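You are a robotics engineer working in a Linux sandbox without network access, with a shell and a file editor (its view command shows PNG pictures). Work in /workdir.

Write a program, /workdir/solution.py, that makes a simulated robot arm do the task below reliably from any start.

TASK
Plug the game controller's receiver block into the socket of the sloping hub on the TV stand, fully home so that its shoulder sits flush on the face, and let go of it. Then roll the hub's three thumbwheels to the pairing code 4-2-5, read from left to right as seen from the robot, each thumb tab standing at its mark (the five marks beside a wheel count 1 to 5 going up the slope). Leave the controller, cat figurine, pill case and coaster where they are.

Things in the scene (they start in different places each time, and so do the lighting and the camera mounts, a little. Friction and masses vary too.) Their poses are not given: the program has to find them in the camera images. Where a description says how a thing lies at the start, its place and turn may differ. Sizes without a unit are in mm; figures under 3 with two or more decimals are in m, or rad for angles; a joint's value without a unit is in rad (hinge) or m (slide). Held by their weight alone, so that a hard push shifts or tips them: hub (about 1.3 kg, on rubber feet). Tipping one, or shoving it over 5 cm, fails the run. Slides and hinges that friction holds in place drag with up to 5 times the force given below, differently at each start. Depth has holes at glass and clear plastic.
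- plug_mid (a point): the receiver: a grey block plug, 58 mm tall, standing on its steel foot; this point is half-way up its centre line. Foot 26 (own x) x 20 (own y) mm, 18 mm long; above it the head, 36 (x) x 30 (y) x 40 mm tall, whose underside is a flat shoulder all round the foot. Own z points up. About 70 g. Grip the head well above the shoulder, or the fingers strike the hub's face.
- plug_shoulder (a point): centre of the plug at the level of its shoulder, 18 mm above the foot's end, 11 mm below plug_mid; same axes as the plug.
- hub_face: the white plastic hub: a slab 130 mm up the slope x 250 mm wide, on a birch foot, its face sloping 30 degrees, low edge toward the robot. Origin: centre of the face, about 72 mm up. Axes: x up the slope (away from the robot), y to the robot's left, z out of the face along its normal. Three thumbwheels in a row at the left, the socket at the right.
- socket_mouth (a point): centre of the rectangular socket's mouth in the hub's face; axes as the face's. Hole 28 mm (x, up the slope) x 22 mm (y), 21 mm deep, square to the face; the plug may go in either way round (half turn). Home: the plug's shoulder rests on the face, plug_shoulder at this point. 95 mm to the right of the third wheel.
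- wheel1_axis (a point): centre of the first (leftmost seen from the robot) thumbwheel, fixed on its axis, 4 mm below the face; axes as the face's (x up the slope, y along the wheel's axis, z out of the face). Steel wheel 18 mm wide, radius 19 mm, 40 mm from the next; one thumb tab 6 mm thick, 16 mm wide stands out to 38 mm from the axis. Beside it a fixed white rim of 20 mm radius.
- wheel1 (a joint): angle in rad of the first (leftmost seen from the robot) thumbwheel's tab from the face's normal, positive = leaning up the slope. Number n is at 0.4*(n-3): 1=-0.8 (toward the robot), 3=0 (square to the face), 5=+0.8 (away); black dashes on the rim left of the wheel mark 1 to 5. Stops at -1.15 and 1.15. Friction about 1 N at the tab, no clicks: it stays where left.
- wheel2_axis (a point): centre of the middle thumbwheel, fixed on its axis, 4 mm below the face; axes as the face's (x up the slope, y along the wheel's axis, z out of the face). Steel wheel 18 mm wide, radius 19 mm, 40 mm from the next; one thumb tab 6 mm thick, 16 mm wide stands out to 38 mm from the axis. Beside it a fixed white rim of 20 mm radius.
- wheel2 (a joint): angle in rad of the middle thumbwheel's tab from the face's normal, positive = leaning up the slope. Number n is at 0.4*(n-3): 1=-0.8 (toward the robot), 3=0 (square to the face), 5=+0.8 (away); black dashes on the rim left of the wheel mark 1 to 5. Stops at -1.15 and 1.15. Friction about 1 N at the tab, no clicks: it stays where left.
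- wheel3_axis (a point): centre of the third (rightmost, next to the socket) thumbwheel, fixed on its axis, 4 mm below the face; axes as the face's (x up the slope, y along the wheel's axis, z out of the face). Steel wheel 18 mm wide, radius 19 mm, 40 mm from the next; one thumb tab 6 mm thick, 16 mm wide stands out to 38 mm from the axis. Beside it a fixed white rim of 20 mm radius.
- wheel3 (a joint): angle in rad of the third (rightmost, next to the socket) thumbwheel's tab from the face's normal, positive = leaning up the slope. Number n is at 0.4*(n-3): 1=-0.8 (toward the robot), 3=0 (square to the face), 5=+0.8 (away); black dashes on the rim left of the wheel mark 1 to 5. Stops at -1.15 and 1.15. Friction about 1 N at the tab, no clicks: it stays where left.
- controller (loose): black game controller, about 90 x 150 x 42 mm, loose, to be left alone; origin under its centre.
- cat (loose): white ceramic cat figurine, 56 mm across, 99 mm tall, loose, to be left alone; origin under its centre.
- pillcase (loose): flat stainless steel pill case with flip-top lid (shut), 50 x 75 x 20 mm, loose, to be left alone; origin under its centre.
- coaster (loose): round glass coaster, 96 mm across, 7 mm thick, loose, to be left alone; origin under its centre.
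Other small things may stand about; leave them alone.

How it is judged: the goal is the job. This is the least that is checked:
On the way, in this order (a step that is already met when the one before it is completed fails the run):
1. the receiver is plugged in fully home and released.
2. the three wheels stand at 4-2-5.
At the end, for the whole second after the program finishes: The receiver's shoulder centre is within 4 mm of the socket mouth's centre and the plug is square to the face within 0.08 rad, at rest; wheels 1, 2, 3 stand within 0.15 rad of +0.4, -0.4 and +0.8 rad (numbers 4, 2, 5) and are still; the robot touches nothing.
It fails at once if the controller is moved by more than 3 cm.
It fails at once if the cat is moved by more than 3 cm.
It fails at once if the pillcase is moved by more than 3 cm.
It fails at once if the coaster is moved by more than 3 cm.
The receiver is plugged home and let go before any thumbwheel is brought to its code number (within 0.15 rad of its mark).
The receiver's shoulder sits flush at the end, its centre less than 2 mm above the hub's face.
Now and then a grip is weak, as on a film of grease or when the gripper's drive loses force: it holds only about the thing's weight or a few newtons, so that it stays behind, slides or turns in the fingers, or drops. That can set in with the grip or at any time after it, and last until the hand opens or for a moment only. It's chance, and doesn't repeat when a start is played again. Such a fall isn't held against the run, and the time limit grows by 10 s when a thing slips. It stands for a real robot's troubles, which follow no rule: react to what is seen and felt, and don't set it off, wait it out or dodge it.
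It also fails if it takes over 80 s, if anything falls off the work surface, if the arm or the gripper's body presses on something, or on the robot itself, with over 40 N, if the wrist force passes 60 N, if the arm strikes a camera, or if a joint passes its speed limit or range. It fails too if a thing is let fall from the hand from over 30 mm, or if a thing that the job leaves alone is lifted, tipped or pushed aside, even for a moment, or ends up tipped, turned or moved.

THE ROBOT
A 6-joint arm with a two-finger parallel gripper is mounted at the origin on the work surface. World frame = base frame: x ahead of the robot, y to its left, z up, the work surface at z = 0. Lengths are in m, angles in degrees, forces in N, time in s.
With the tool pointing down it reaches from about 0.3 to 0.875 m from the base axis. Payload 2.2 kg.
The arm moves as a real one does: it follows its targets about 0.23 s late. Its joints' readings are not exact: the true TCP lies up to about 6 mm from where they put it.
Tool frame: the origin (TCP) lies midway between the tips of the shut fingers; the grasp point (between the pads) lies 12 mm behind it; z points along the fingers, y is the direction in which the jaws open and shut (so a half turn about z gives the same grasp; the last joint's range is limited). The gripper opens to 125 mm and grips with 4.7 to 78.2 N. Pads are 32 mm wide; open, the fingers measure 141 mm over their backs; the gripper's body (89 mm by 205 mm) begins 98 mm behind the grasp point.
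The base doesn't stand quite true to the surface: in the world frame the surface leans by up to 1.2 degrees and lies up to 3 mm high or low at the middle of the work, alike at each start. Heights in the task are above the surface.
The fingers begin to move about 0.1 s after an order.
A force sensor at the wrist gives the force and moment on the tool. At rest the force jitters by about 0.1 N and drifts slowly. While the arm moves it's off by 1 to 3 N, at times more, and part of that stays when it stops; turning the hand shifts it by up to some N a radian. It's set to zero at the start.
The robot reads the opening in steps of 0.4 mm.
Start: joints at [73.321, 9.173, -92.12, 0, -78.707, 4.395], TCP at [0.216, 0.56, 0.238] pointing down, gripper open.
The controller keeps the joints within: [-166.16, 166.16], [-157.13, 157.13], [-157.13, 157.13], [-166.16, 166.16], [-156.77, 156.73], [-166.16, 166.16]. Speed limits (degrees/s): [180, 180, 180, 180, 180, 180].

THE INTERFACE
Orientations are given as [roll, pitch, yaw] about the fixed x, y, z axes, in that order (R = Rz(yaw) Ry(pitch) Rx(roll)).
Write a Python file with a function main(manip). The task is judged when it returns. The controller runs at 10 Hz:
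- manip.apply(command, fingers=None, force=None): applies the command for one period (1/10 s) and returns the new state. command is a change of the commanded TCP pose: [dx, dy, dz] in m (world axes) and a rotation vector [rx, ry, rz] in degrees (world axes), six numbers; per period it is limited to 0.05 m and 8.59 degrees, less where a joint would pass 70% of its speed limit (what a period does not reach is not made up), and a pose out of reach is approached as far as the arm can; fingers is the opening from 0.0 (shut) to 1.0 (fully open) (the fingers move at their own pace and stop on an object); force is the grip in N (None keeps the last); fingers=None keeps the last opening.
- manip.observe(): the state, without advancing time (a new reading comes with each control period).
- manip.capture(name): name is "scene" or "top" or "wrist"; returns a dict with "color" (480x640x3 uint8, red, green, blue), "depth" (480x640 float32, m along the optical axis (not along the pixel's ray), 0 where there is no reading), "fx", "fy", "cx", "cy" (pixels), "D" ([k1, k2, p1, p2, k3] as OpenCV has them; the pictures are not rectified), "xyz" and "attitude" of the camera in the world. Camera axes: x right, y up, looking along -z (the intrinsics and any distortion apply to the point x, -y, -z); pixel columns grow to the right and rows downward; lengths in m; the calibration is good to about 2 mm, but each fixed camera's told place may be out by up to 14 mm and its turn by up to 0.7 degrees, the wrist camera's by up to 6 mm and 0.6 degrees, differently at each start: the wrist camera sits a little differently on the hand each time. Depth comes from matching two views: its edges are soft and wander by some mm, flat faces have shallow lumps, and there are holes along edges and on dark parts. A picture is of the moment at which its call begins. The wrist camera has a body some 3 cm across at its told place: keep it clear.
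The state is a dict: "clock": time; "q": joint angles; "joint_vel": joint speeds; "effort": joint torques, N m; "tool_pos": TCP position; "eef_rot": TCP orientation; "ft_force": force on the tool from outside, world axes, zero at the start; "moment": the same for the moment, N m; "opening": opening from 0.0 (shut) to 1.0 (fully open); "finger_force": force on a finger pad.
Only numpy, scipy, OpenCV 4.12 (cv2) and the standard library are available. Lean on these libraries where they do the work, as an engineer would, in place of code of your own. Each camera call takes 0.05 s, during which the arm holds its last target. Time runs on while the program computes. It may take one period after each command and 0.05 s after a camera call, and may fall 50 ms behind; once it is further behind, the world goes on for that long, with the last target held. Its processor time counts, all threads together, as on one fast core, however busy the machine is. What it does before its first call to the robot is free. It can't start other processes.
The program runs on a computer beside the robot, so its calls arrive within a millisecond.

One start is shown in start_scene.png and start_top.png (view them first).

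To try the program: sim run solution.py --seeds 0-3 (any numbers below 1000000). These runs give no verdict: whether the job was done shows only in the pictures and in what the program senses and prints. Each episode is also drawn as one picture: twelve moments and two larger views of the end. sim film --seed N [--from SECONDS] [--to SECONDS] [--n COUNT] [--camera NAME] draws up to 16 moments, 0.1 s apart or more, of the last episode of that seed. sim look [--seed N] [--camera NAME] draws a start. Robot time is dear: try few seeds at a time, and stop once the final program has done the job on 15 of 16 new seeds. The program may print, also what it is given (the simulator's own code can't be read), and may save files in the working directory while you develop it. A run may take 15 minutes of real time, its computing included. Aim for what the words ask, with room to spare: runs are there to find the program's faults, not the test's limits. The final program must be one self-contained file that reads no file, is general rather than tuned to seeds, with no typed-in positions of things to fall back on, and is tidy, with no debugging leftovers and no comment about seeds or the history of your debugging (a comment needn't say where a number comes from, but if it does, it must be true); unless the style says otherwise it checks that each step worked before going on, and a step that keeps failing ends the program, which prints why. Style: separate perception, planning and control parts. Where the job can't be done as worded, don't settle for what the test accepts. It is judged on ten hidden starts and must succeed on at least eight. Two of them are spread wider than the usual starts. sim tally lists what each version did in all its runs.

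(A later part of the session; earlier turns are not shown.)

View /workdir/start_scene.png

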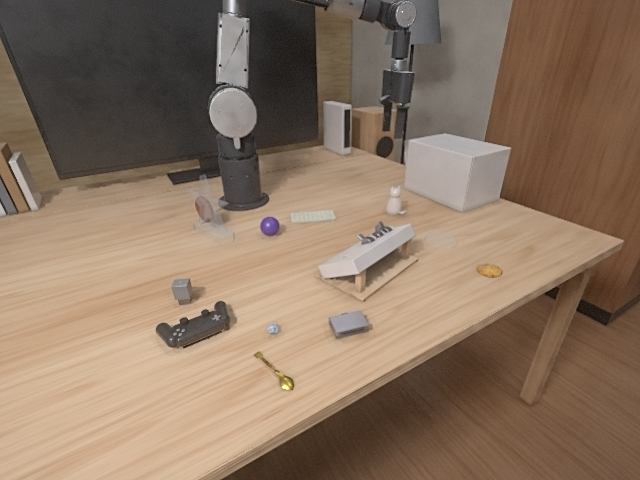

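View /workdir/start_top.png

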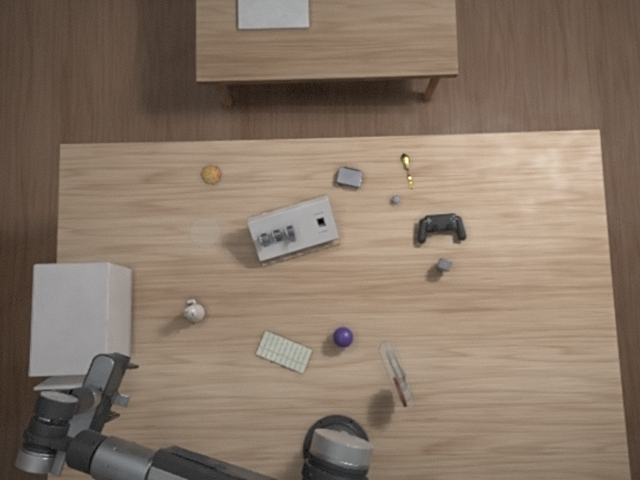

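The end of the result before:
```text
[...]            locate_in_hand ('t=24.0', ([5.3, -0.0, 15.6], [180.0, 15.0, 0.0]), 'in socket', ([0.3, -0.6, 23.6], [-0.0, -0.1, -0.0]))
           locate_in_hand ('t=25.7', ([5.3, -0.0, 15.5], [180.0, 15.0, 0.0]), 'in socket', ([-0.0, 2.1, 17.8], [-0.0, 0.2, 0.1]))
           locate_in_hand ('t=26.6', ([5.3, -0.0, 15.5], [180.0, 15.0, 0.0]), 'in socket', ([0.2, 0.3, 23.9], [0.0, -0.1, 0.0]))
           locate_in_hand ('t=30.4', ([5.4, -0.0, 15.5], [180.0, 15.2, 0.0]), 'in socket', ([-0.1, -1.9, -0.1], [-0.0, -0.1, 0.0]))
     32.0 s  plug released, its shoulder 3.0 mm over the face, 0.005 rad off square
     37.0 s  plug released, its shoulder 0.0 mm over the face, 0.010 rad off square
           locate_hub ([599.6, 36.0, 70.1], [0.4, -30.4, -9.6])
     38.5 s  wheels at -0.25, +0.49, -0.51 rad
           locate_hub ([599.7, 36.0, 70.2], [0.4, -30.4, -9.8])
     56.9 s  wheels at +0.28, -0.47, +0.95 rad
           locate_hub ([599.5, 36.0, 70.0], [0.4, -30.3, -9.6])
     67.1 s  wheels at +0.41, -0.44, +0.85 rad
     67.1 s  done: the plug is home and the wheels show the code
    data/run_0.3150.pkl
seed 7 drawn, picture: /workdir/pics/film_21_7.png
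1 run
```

```bash
cd /workdir; awk 'length>120{print FILENAME": "FNR": "length}' solution.py; wc -l solution.py; python3 -m pyflakes solution.py 2>&1 | head; sed -n '/^# Planning/,$p' solution.py; OPENBLAS_NUM_THREADS=1 python3 t6.py | tail -1
```

```text
solution.py: 521: 122
1271 solution.py
# Planning stays inside the joint limits and keeps joint 5 away from the wrist's singularity.
JOINT_LOW = np.radians([-162, -153, -154, -162, -150, -162])
JOINT_HIGH = np.radians([162, 153, -15, 162, -14, 162])


def finger_boxes(opening):
    side = (opening + FINGER_THICKNESS) / 2
    return [box((0, sign * side, -0.055), (PAD_HALF_WIDTH, FINGER_THICKNESS / 2, 0.055))
            for sign in (-1, 1)]


def hand_boxes(opening):
    return finger_boxes(opening) + [HAND_BODY, HAND_CAMERA, HAND_WRIST]


def plug_distance(points):
    return np.minimum(box_distance(points, HEAD), box_distance(points, FOOT))


def forward_kinematics(joints):
    """The tool's pose and the arm's Jacobian."""
    rot, pos, origins, axes = np.eye(3), np.zeros(3), [], []
    for axis, link, angle in zip(JOINT_AXES, LINKS, joints):
        origins.append(pos)
        axes.append(rot @ axis)
        rot = rot @ cv2.Rodrigues(axis * angle)[0]
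        pos = pos + rot @ link
    jacobian = np.hstack([np.cross(axes, pos - np.array(origins)), axes]).T
    return pose(rot * (-1, -1, 1), pos), jacobian


def inverse_kinematics(goal, joints):
    """Joint angles near the given ones that reach the goal, or None."""
    for _ in range(12):
        tool, jacobian = forward_kinematics(joints)
        error = np.concatenate(twist(tool, goal))
        if np.abs(error).max() < 1e-3:
            return joints
        joints = joints + np.linalg.solve(jacobian.T @ jacobian + 1e-4 * np.eye(6), jacobian.T @ error)
    return None


# =============================================================================
# Perception
# =============================================================================

@functools.lru_cache(maxsize=None)
def pixel_rays(fx, fy, cx, cy, distortion, shape):
    """Each pixel's ray in the camera's frame, scaled to unit depth."""
    rows, cols = np.indices(shape, np.float32)
    flat = cv2.undistortPoints(np.dstack([cols, rows]).reshape(-1, 1, 2),
                               np.array([[fx, 0, cx], [0, fy, cy], [0, 0, 1]]), np.array(distortion))
    flat = flat.reshape(*shape, 2)
    return np.dstack([flat[..., 0], -flat[..., 1], -np.ones(shape, np.float32)])


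class View:
    """One picture with its camera pose; points are NaN where there is no depth."""

    def __init__(self, shot, correction=(0, 0, 0)):
        self.shot, self.color = shot, shot["color"]
        self.camera = pose_from_rpy(shot["attitude"], shot["xyz"] + correction)
        self.depth = np.where(shot["depth"] > 0, shot["depth"], np.nan)
        self.rays = pixel_rays(shot["fx"], shot["fy"], shot["cx"], shot["cy"],
                               tuple(shot["D"]), self.depth.shape)

    def sight(self, frame):
        """The camera's place and its rotation in a frame."""
        local = inverse(frame) @ self.camera
        return local[:3, 3], local[:3, :3]

    def points(self, frame=np.eye(4)):
        origin, rot = self.sight(frame)
        return cv2.transform(self.rays * self.depth[..., None], np.column_stack([rot, origin]))

    def project(self, points):
        local = to_local(self.camera, points) * (1, -1, -1)
        flat = local[..., :2] / local[..., 2:]
        k1, k2, p1, p2, k3 = self.shot["D"]
        r2 = (flat ** 2).sum(-1, keepdims=True)
        flat = flat * (1 + r2 * (k1 + r2 * (k2 + r2 * k3)) + 2 * flat @ [[p2], [p1]]) + r2 * (p2, p1)
        return flat * (self.shot["fx"], self.shot["fy"]) + (self.shot["cx"], self.shot["cy"])

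    def window(self, points):
        """The part of the picture that holds the given points."""
        pixels = self.project(points)
        low, high = np.maximum(pixels.min(0), 0).astype(int), np.maximum(pixels.max(0) + 1, 0).astype(int)
        return np.s_[low[1]:high[1], low[0]:high[0]]


def opened(mask, size):
    return cv2.morphologyEx(mask.astype(np.uint8), cv2.MORPH_OPEN, np.ones((size, size), np.uint8)) > 0


def closed(mask, size):
    return cv2.morphologyEx(mask.astype(np.uint8), cv2.MORPH_CLOSE, np.ones((size, size), np.uint8)) > 0


def grown(mask, size):
    return cv2.dilate(mask.astype(np.uint8), np.ones((size, size), np.uint8)) > 0


def smoothed(image, valid, sigma):
    """Gaussian blur that leaves out the invalid pixels."""
    weight = np.maximum(cv2.GaussianBlur(valid.astype(np.float32), (0, 0), sigma), 1e-6)
    if image.ndim == 3:
        valid, weight = valid[..., None], weight[..., None]
    return cv2.GaussianBlur(np.where(valid, image, 0).astype(np.float32), (0, 0), sigma) / weight


def blobs(mask, min_pixels):
    """The masks of the connected parts, largest first."""
    _, labels, stats, _ = cv2.connectedComponentsWithStats(mask.astype(np.uint8), connectivity=4)
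    sizes = stats[1:, cv2.CC_STAT_AREA]
    return (labels == index + 1 for index in np.argsort(-sizes) if sizes[index] >= min_pixels)


def thinned(points, cell):
    """One point for each occupied cell of a grid."""
    keys = np.floor(points / cell).astype(np.int64) @ (1 << 40, 1 << 20, 1)
    return points[np.unique(keys, return_index=True)[1]]


def fit_plane(points, tolerance):
    """The frame, z upward, of the plane that holds most of the points."""
    points = points[::max(1, len(points) // 4000)].astype(float)
    a, b, c = points[np.random.default_rng(0).integers(len(points), size=(3, 50))]
    normals = np.cross(b - a, c - a)
    lengths = np.linalg.norm(normals, axis=1)
    near = np.abs(points @ normals.T - (a * normals).sum(1)) < tolerance * lengths
    inliers = near[:, near.sum(0).argmax()]
    for _ in range(3):
        centre = points[inliers].mean(0)
        normal = np.linalg.eigh(np.cov(points[inliers].T))[1][:, 0]
        inliers = np.abs((points - centre) @ normal) < tolerance
    normal = normal if normal[2] > 0 else -normal
    return pose_from_axes(normal, X if abs(normal[0]) < 0.9 else Y, centre)


def fit_rectangle(plane, points):
    """The frame, y along the long side, and the size of the rectangle round points of a plane."""
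    centre, size, degrees = cv2.minAreaRect(to_local(plane, points)[:, :2].astype(np.float32))
    angle = np.radians(degrees + (90 if size[0] > size[1] else 0))
    return plane @ shift((*centre, 0)) @ turn(Z, angle), np.sort(size)


def within_reach(points):
    radius = np.hypot(points[..., 0], points[..., 1])
    return (points[..., 0] > 0.05) & (radius > 0.2) & (radius < 0.9)


def find_table(view, tolerance):
    points = view.points()[::4, ::4]
    return fit_plane(points[within_reach(points) & (np.abs(points[..., 2]) < 0.045)], tolerance)


def find_camera_error(view, tool, opening):
    """How far the wrist camera sees the open fingers from where they are, in the tool frame."""
    points = view.points(tool)
    x, y, z = points[(np.abs(points[..., 0]) < 0.03) & (np.abs(points[..., 2] + 0.045) < 0.035)].T
    beside_pads = np.abs(z + 0.035) < 0.02
    inner = [y[beside_pads & (np.abs(x) < 0.008) & (np.abs(y - sign * opening / 2) < 0.012)] for sign in (-1, 1)]
    if min(map(len, inner)) < 50:
        raise Failure("the wrist camera does not see the fingers")
    middle = (np.median(inner[0]) + np.median(inner[1])) / 2
    outward = np.abs(y - middle) - (np.median(inner[1]) - middle)
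    front = np.median(x[beside_pads & (np.abs(outward - 0.005) < 0.0015) & (x > 0.005)])
    pad_top = np.median(z[(np.abs(outward - 0.0016) < 0.0006) & (np.abs(z + PAD_LENGTH) < 0.01)
                          & (np.abs(x - front + 0.015) < 0.01)])
    error = np.array([front - PAD_HALF_WIDTH, middle, pad_top + PAD_LENGTH])
    if not np.linalg.norm(error) < 0.015:
        raise Failure("the wrist camera could not be calibrated on the fingers")
    return error


def fit_face(view, region, tolerance):
    """The frame and size of the largest flat patch in a region, x up its slope."""
    points = view.points()
    plane = fit_plane(points[region], tolerance)
    flat = closed(region & (np.abs(view.points(plane)[..., 2]) < tolerance), 3)
    patch = next(blobs(opened(flat, 5), 100), None)
    if patch is None:
        return plane, np.zeros(2)
    face, size = fit_rectangle(plane, points[patch & (np.abs(view.points(plane)[..., 2]) < tolerance)])
    return (face if face[2, 0] > 0 else face @ turn(Z, np.pi)), size


class Overview:
    """What the top camera sees: coarse places of the hub, the plug and all that stands about."""

    def __init__(self, view):
        self.view, self.points = view, view.points()
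        self.table = find_table(view, 0.008)
        self.valid = np.isfinite(view.depth)
        self.height = smoothed(view.points(self.table)[..., 2], self.valid, 1.0)
        self.reach = closed(within_reach(self.points), 3)

    def hub(self):
        best, least = None, 0.08
        for blob in blobs(self.reach & (self.height > 0.03) & (self.height < 0.13), 1200):
            face, size = fit_face(self.view, blob & self.valid, 0.009)
            misfit = np.abs(size - FACE_SIZE).sum() + 0.2 * abs(np.arccos(face[2, 2]) - FACE_SLOPE)
            if misfit < least:
                best, least = face, misfit
        if best is None:
            raise Failure("the top camera does not see the hub")
        return best

    def peaks(self, relief, least):
        relief = cv2.GaussianBlur(relief, (0, 0), 1.0)
        low = ndimage.maximum_filter(self.height, 9) < 0.16
        return np.nonzero((relief == ndimage.maximum_filter(relief, 11)) & (relief > least) & low & self.reach)

    def place(self, pixels):
        return smoothed(self.points, self.valid, 1.0)[pixels].astype(float)

    def standing_plugs(self, hub):
        """Places of grey things about as tall as the plug, likeliest first."""
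        pixels = self.peaks(self.height, 0.035)
        color = cv2.blur(self.view.color, (5, 5))[pixels].astype(float)
        brightness = color.mean(1) / np.median(self.view.color[self.reach].mean(1))
        cost = (np.abs(self.height[pixels] - HEAD_HEIGHT - FOOT_LENGTH) / 0.01
                + np.ptp(color, axis=1) / color.max(1) / 0.12 + np.abs(brightness - 0.75) / 0.2)
        places = self.place(pixels)[np.argsort(cost)]
        return places[box_distance(to_local(hub, places), box((0, 0, 0), (*FACE_SIZE / 2, 0.04))) > 0.005]

    def new_things(self, earlier):
        """Places where something stands that did not before, tallest first."""
        gain = self.height - earlier.height
        pixels = self.peaks(gain, 0.018)
        return self.place(pixels)[np.argsort(-gain[pixels])]

    def obstacles(self, side_view):
        """Points on standing things. Glass leaves holes: it may be wherever neither camera sees through."""
        solid = self.points[opened((self.height > 0.018) & (self.height < 0.25), 3) & self.valid]
        origin, rays = self.view.camera[:3, 3], self.view.rays[opened(~self.valid, 7)] @ self.view.camera[:3, :3].T
        glass = np.vstack([origin + rays * (level - origin[2]) / rays[:, 2:] for level in np.arange(0, 0.25, 0.02)])
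        holes = grown(opened(np.isnan(side_view.depth), 5), 19)
        cols, rows = np.clip(side_view.project(glass), 0, np.subtract(holes.shape[::-1], 1)).astype(int).T
        hidden = side_view.depth[rows, cols] < -to_local(side_view.camera, glass)[:, 2]
        points = np.vstack([solid, glass[holes[rows, cols] | hidden]])
        return thinned(points[np.hypot(points[:, 0], points[:, 1]) < 0.95], 0.012)


def face_region(view, hub, margin):
    local = np.abs(view.points(hub))
    return ((local[..., 0] < FACE_SIZE[0] / 2 + margin) & (local[..., 1] < FACE_SIZE[1] / 2 + margin)
            & (local[..., 2] < margin))


def locate_hub(view, guess, margin):
    """The hub's pose from a wrist picture that shows its whole face."""
    region = face_region(view, guess, margin)
    if region.sum() > 5000:
        face, size = fit_face(view, region, 0.002)
        if np.abs(size - FACE_SIZE).max() < 0.012:
            return align_to_lines(view, face)
    return None


def locate_socket(view, guess):
    """The hub's pose, refined from a close wrist picture of the socket."""
    region = face_region(view, guess, 0.008) & (np.abs(view.points(guess @ SOCKET)[..., 1]) < 0.08)
    if region.sum() < 2000:
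        return None
    plane = fit_plane(view.points()[region], 0.002)
    origin = to_world(plane, to_local(plane, (guess @ SOCKET)[:3, 3]) * (1, 1, 0))
    return align_to_lines(view, pose_from_axes(plane[:3, 2], guess[:3, 0], origin) @ inverse(SOCKET))


def align_to_lines(view, hub):
    """Slide the hub's pose in its face onto the printed lines; unchanged if both are hidden."""
    cell = 0.00025
    grey = cv2.cvtColor(view.color, cv2.COLOR_RGB2GRAY).astype(np.float32)
    grid = np.stack(np.meshgrid(np.arange(-0.009, 0.009, cell), np.arange(-0.028, 0.028, cell), [0],
                                indexing="ij"), -1)[:, :, 0]
    offsets = []
    for side in (-1, 1):
        line = hub @ SOCKET @ shift((side * LINE_OFFSET, 0, 0))
        pixels = view.project(to_world(line, grid)).astype(np.float32)
        image = cv2.GaussianBlur(cv2.remap(grey, pixels, None, cv2.INTER_LINEAR), (0, 0), 1.0)
        paper = np.maximum(cv2.morphologyEx(image, cv2.MORPH_CLOSE, np.ones((17, 1), np.uint8)), 1)
        ink = 1 - image / paper
        for blob in blobs(ink > 0.14, 200):
            rows, cols = np.nonzero(blob)
            if np.ptp(rows) * cell > 0.004:
                continue
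            band = np.s_[max(rows.min() - 2, 0):rows.max() + 3]
            along = ink[band].sum(0)
            inked = np.nonzero((along > np.median(along[cols]) / 2) & blob.any(0))[0]
            if abs((np.ptp(inked) + 1) * cell - LINE_LENGTH) < 0.0015:
                offsets.append((np.average(grid[..., 0][blob], weights=ink[blob]),
                                grid[0, inked[[0, -1]], 1].mean(), 0))
    return hub @ shift(np.mean(offsets, 0)) if offsets else hub


def surface(view, mask):
    """Masks of the pixels that lie on a true surface, not on a soft edge, and of the flat ones among them."""
    smooth = smoothed(view.rays * view.depth[..., None], mask, 2.0)
    normals = np.cross(cv2.Sobel(smooth, -1, 1, 0), cv2.Sobel(smooth, -1, 0, 1))
    normals /= np.maximum(np.linalg.norm(normals, axis=2, keepdims=True), 1e-12)
    facing = np.abs((normals * view.rays).sum(2)) > 0.35
    steady = np.linalg.norm(cv2.GaussianBlur(normals, (0, 0), 2.0), axis=2) > 0.985
    return mask & facing, opened(closed(mask, 3) & facing & steady, 5)


def flat_patches(view, mask, flat):
    """Frames, z toward the camera, and sizes of flat, greyish rectangles about as large as a face of the plug."""
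    points = view.points()
    for core in blobs(flat, 150):
        inner = points[core & mask]
        if len(inner) < 100 or np.ptp(inner, axis=0).max() > 0.09:
            continue
        plane = fit_plane(inner, 0.0015)
        around = mask & grown(core, 21)
        around[around] = np.abs(to_local(plane, points[around])[:, 2]) < 0.0018
        face = next(blobs(opened(closed(around, 3), 3), 100), None)
        if face is None:
< truncated lines 321-807 >
...,
                                      np.arange(slow_from, end, 0.0004), [end] * 4]):
            self.step(shift(direction * travel + aside) @ start)
            load = self.force - rest
            if -load @ direction > force or np.linalg.norm(load) > self.COLLISION_FORCE:
                self.halt(-0.0005 * direction)
                return
            load -= direction * (load @ direction)
            size = np.linalg.norm(load)
            if size > 1.5:
                aside += load / size * min(0.00006 * (size - 1.5), 0.0004)

    def set_opening(self, width, wait=False):
        self.fingers, self.held_width = width / FULL_OPENING, None
        for period in range(10 if wait else 0):
            before = self.opening
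            self.step(self.target)
            if period >= 2 and abs(self.opening - before) < 0.0005:
                break

    def grip(self, width):
        """Shut the fingers; True if they stop on something of this width."""
        self.set_opening(0, wait=True)
        if abs(self.opening - width) < 0.004:
            self.held_width = width
        return self.held_width is not None


# =============================================================================
# The job
# =============================================================================

class Job:
    ATTEMPTS = 6
    WHEEL_TOLERANCE = 0.07
    # Offsets in the face that are tried in turn when the foot lands beside the socket.
    SEARCH = 0.0018 * np.array([(0, 0, 0), Y, -Y, X, -X])

    def __init__(self, manip):
        self.manip, self.arm = manip, Arm(manip)
        shot = manip.capture("wrist")
        tool = self.arm.tool
        self.camera_error = find_camera_error(View(shot), tool, self.arm.opening)
        self.overview = Overview(View(manip.capture("top")))
        self.hub = self.overview.hub()
        self.planner = Planner(to_local(tool, shot["xyz"]) - self.camera_error, self.overview.table,
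                               self.overview.obstacles(View(manip.capture("scene"))))
        self.top_offset, self.spots = np.zeros(3), []

    def say(self, text):
        print(f"{self.arm.state['clock']:5.1f} s  {text}")

    def run(self):
        hints = self.survey()
        self.plug_in(hints)
        self.set_code()

    # ---- moving and looking

    def travel(self, goal, grasp=None):
        if goal is None:
            raise Failure("a pose that the job needs is out of the arm's reach")
        opening = max(self.arm.opening, self.arm.fingers * FULL_OPENING)
        self.move(*self.planner.route(self.arm.target, goal, opening, grasp))

    def move(self, *waypoints, **options):
        if not self.arm.move(*waypoints, **options):
            raise Failure("the hand ran into something")

    def look(self):
        self.arm.settle()
        return View(self.manip.capture("wrist"), -self.arm.tool[:3, :3] @ self.camera_error)

    def look_at_hub(self, side, distance, margin):
        for extra in (0, 0.04, 0.08):
            self.travel(self.planner.look_at_hub(self.hub, side, distance + extra, self.arm.joints))
            view = self.look()
            hub = locate_hub(view, self.hub, margin + extra / 2)
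            if hub is not None:
                self.hub = hub
                return view
        raise Failure("the wrist camera does not find the hub's face")

    def refine_hub(self, view):
        hub = locate_socket(view, self.hub)
        if hub is None:
            raise Failure("the wrist camera does not find the socket")
        self.hub = hub

    def survey(self):
        """Measure the hub, correct the top camera by it, and return likely places of the plug."""
        coarse = self.hub
        hints = self.overview.standing_plugs(coarse)[:4]
        self.arm.set_opening(0.05)
        self.look_at_hub(0, 0.38, 0.045)
        self.top_offset = self.hub[:3, 3] - coarse[:3, 3]
        self.planner.obstacles = self.planner.far_obstacles = self.planner.obstacles + self.top_offset
        return list(hints + self.top_offset)

    def see_plug(self, expected=None):
        view = self.look()
        table = find_table(view, 0.002)
        things = loose_things(view, table, self.arm.tool)
        return view, table, things, locate_plug(view, table, self.hub, things, expected)

    def search(self, hints):
        for hint in hints:
            goal = self.planner.look_down(hint, self.arm.joints)
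            if goal is None:
                continue
            self.travel(goal)
            view, table, things, plug = self.see_plug()
            if plug is not None:
                self.planner.update(table, things_round(view, things, plug), plug)
                self.spots = [*bare_spots(view, table)] or self.spots
                return plug
        return None

    def find_plug(self, hints):
        """Look where the plug is expected, then wherever the top camera sees something new."""
        self.arm.set_opening(0.07)
        plug = self.search(hints)
        if plug is None:
            aside = to_world(self.hub, (0, 0.3, 0))
            for clear_view in (False, True):
                if clear_view:
                    self.travel(self.planner.look_down(aside, self.arm.joints))
                    self.arm.settle(0.003)
                news = Overview(View(self.manip.capture("top"))).new_things(self.overview)
                plug = self.search([*news[:2] + self.top_offset] + hints[:clear_view])
                if plug is not None:
                    break
        if plug is None:
            raise Failure("the plug is not to be found")
        return plug

    # ---- the plug

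    def plug_in(self, hints):
        for _ in range(self.ATTEMPTS):
            try:
                plug, pick, direct = self.approach(self.find_plug(hints))
                if not self.pick_up(plug, pick):
                    self.say("the fingers missed the plug")
                    hints = [plug[:3, 3]]
                    continue
                inserted, grasp = self.insert(pick.grasp) if direct else (False, pick.grasp)
                if not inserted:
                    hints = [self.set_down(grasp)]
                elif self.seat():
                    return
                else:
                    hints = [(self.hub @ SOCKET)[:3, 3]]
            except Slipped:
                self.say("the plug slipped out of the fingers")
                hints = [self.arm.tool[:3, 3]]
        raise Failure(f"the plug is not home after {self.ATTEMPTS} attempts")

    def approach(self, plug):
        """Bring the open hand before the plug and look again.

        Returns the plug's pose, the pick, and whether the pick serves for the insertion.
        """
        for _ in range(3):
            direct = self.planner.pick_for_insertion(plug, self.hub, self.arm.joints)
            choice = direct or self.planner.pick_for_setting_down(plug, self.spots, self.arm.joints)
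            if choice is None:
                raise Failure("the plug lies where the hand cannot take it")
            planned, pick = choice
            self.arm.set_opening(pick.opening)
            self.travel(backed_off(planned @ pick.grasp, STAND_OFF))
            plug = self.see_plug(planned)[-1]
            if plug is None:
                return planned, pick, direct is not None
            plug = min(plug, plug @ turn(Z, np.pi), key=lambda twin: separation(planned, twin)[1])
            if np.less(separation(planned, plug), (0.012, 0.25)).all():
                return plug, pick, direct is not None
        raise Failure("the pictures of the plug do not agree")

    def pick_up(self, plug, pick):
        """Grip and lift the plug. Returns whether it is in the hand."""
        tool = plug @ pick.grasp
        if self.arm.move(backed_off(tool, 0.035), tool, speed=0.07, max_force=8):
            self.arm.settle(0.0015)
            if self.arm.grip(pick.width):
                self.move(lifted(tool, plug), speed=0.08)
                self.arm.settle(0.005)
                return True
        self.arm.set_opening(pick.opening, wait=True)
        self.move(backed_off(tool, STAND_OFF), max_force=50)
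        return False

    def let_go(self, distance):
        self.arm.set_opening(self.arm.opening + 0.016, wait=True)
        self.move(backed_off(self.arm.target, distance), speed=0.12)

    def set_down(self, grasp):
        """Put the plug on a bare part of the table, to take it afresh. Returns its place."""
        self.say("setting the plug down for a new grasp")
        tool = self.planner.set_down(grasp, self.spots, self.arm.joints)
        if tool is None:
            raise Failure("there is no room to set the plug down")
        self.travel(shift(Z * LIFT) @ tool, grasp)
        self.arm.move(shift(Z * 0.012) @ tool, speed=0.06, max_force=8)
        self.arm.settle(0.0015)
        self.arm.press(-Z, 0.012, 0.006, 3)
        self.let_go(STAND_OFF)
        return (tool @ inverse(grasp))[:3, 3]

    def measure_at_socket(self, grasp):
        """Measure the socket and the held plug in one picture. Returns the grasp or None."""
        view = self.look()
        self.refine_hub(view)
        return locate_in_hand(view, self.arm.tool, self.hub, grasp)

    def insert(self, grasp):
        """Bring the held plug into the socket. Returns whether it is in, and the grasp as last seen."""
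        self.travel(over_socket(self.hub, grasp, HOVER), grasp)
        misses, slips, aimed = 0, 0, False
        while True:
            seen = self.measure_at_socket(grasp)
            if seen is None:
                self.say("the plug cannot be made out in the fingers")
                break
            slipped = not np.less(separation(inverse(grasp), inverse(seen)), (0.005, 0.07)).all()
            grasp = seen
            foot_height = (inverse(self.hub @ SOCKET) @ self.arm.tool @ inverse(grasp))[2, 3] - FOOT_LENGTH
            if foot_height < -0.007:
                return True, grasp
            if slipped:
                self.say("the plug has moved in the fingers")
                misses, slips = 0, slips + 1
                if slips > 1 or not self.planner.can_insert(self.hub, grasp, self.arm.joints):
                    break
            if misses == len(self.SEARCH):
                self.say("the plug does not go in")
                break
            if slipped or not aimed:
                clear = shift(self.hub[:3, 2] * max(0.006 - foot_height, 0)) @ self.arm.target
                self.move(clear, over_socket(self.hub, grasp, 0.006), speed=0.06)
                aimed = True
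                continue
            self.move(shift(self.hub[:3, :3] @ self.SEARCH[misses]) @ over_socket(self.hub, grasp, 0.004))
            self.arm.settle(0.0004)
            self.arm.press(-self.hub[:3, 2], 0.004 + FOOT_LENGTH, min(0.003, finger_room(grasp) - 0.002), 6)
            misses, aimed = misses + 1, False
        self.move(shift(self.hub[:3, 2] * HOVER) @ self.arm.target, speed=0.08)
        return False, grasp

    def seat(self):
        """Let go, and see that the plug sits flush, pressing on its top if not."""
        self.let_go(0.045)
        for _ in range(3):
            view = self.look()
            self.refine_hub(view)
            seating = plug_seating(view, self.hub)
            if seating is None:
                break
            gap, slant = seating
            self.say(f"plug released, its shoulder {gap * 1000:.1f} mm over the face, {slant:.3f} rad off square")
            if gap < 0.0012 and slant < 0.06:
                return True
            over_top = self.hub @ SOCKET @ shift((0, 0, HEAD_HEIGHT + gap + 0.010)) @ turn(Y, BEST_LEAN) @ DOWN
            over_top = over_top @ shift((-PAD_HALF_WIDTH, 0, 0))
            self.arm.set_opening(0, wait=True)
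            self.move(over_top, speed=0.08)
            self.arm.settle()
            self.arm.press(-self.hub[:3, 2], 0.010, gap + 0.003, 10)
            self.move(backed_off(self.arm.target, 0.035))
        self.say("the plug is not seated")
        return False

    # ---- the wheels

    def read_wheels(self):
        for distance in (0.30, 0.33):
            view = self.look_at_hub(0.035, distance, 0.015)
            angles = [wheel_angle(view, self.hub @ wheel) for wheel in WHEELS]
            if None not in angles:
                self.say("wheels at " + ", ".join(f"{angle:+.2f}" for angle in angles) + " rad")
                return view, np.array(angles)
        raise Failure("the thumb tabs cannot be made out")

    def roll(self, wheel, start, goal):
        push = plan_push(self.hub @ wheel, start, goal, self.arm.joints)
        if push is None:
            raise Failure("a thumb tab is out of the fingers' reach")
        self.move(push.above)
        self.arm.settle(0.004)
        if self.arm.move(push.behind, speed=0.06, max_force=8):
            self.arm.settle(0.0015)
            closing = [between(push.behind, push.arc[0], share) for share in (1 / 3, 2 / 3)]
            if self.arm.follow(closing + push.arc, max_force=14):
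                self.arm.close_in()
                self.move(push.after)
                self.arm.settle(0.002)
                self.move(push.away)
                return
        self.say("the fingers met too much resistance")
        self.move(backed_off(self.arm.target, 0.04), speed=0.06, max_force=50)

    def set_code(self):
        self.arm.set_opening(0)
        view, angles = self.read_wheels()
        aims, directions = np.array(CODE_ANGLES), np.zeros(3)
        for _ in range(4):
            errors = CODE_ANGLES - angles
            wrong = np.nonzero(np.abs(errors) > self.WHEEL_TOLERANCE)[0]
            if len(wrong) == 0:
                break
            for index in wrong:
                # A push that fell a little short is aimed that much farther the next time.
                fell_short = 0 < errors[index] * directions[index] < 0.2
                aims[index] = aims[index] + errors[index] if fell_short else CODE_ANGLES[index]
                directions[index] = np.sign(errors[index])
                self.roll(WHEELS[index], angles[index], aims[index])
            view, angles = self.read_wheels()
        if np.abs(angles - CODE_ANGLES).max() > self.WHEEL_TOLERANCE:
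            raise Failure("the wheels do not come to the code")
        seating = plug_seating(view, self.hub)
        if seating is None or seating[0] > 0.002:
            raise Failure("the plug no longer sits flush")
        self.say("done: the plug is home and the wheels show the code")


def main(manip):
    cv2.setNumThreads(1)
    try:
        Job(manip).run()
    except Failure as failure:
        print(f"Stopped: {failure}.")
[((0, 'ok', 0), 26), ((1, 'loop', 3), 1), ((1, 'nopick', 0), 1), ((1, 'ok', 1), 12), ((1, 'ok', 2), 7), ((2, 'loop', 3), 2), ((2, 'nopick', 0), 1), ((2, 'ok', 1), 18), ((2, 'ok', 2), 5), ((2, 'ok', 3), 3), ((3, 'loop', 3), 3), ((3, 'nopick', 0), 1), ((3, 'ok', 1), 11), ((3, 'ok', 2), 5), ((4, 'loop', 3), 1), ((4, 'nopick', 0), 1), ((4, 'ok', 2), 22)]
```

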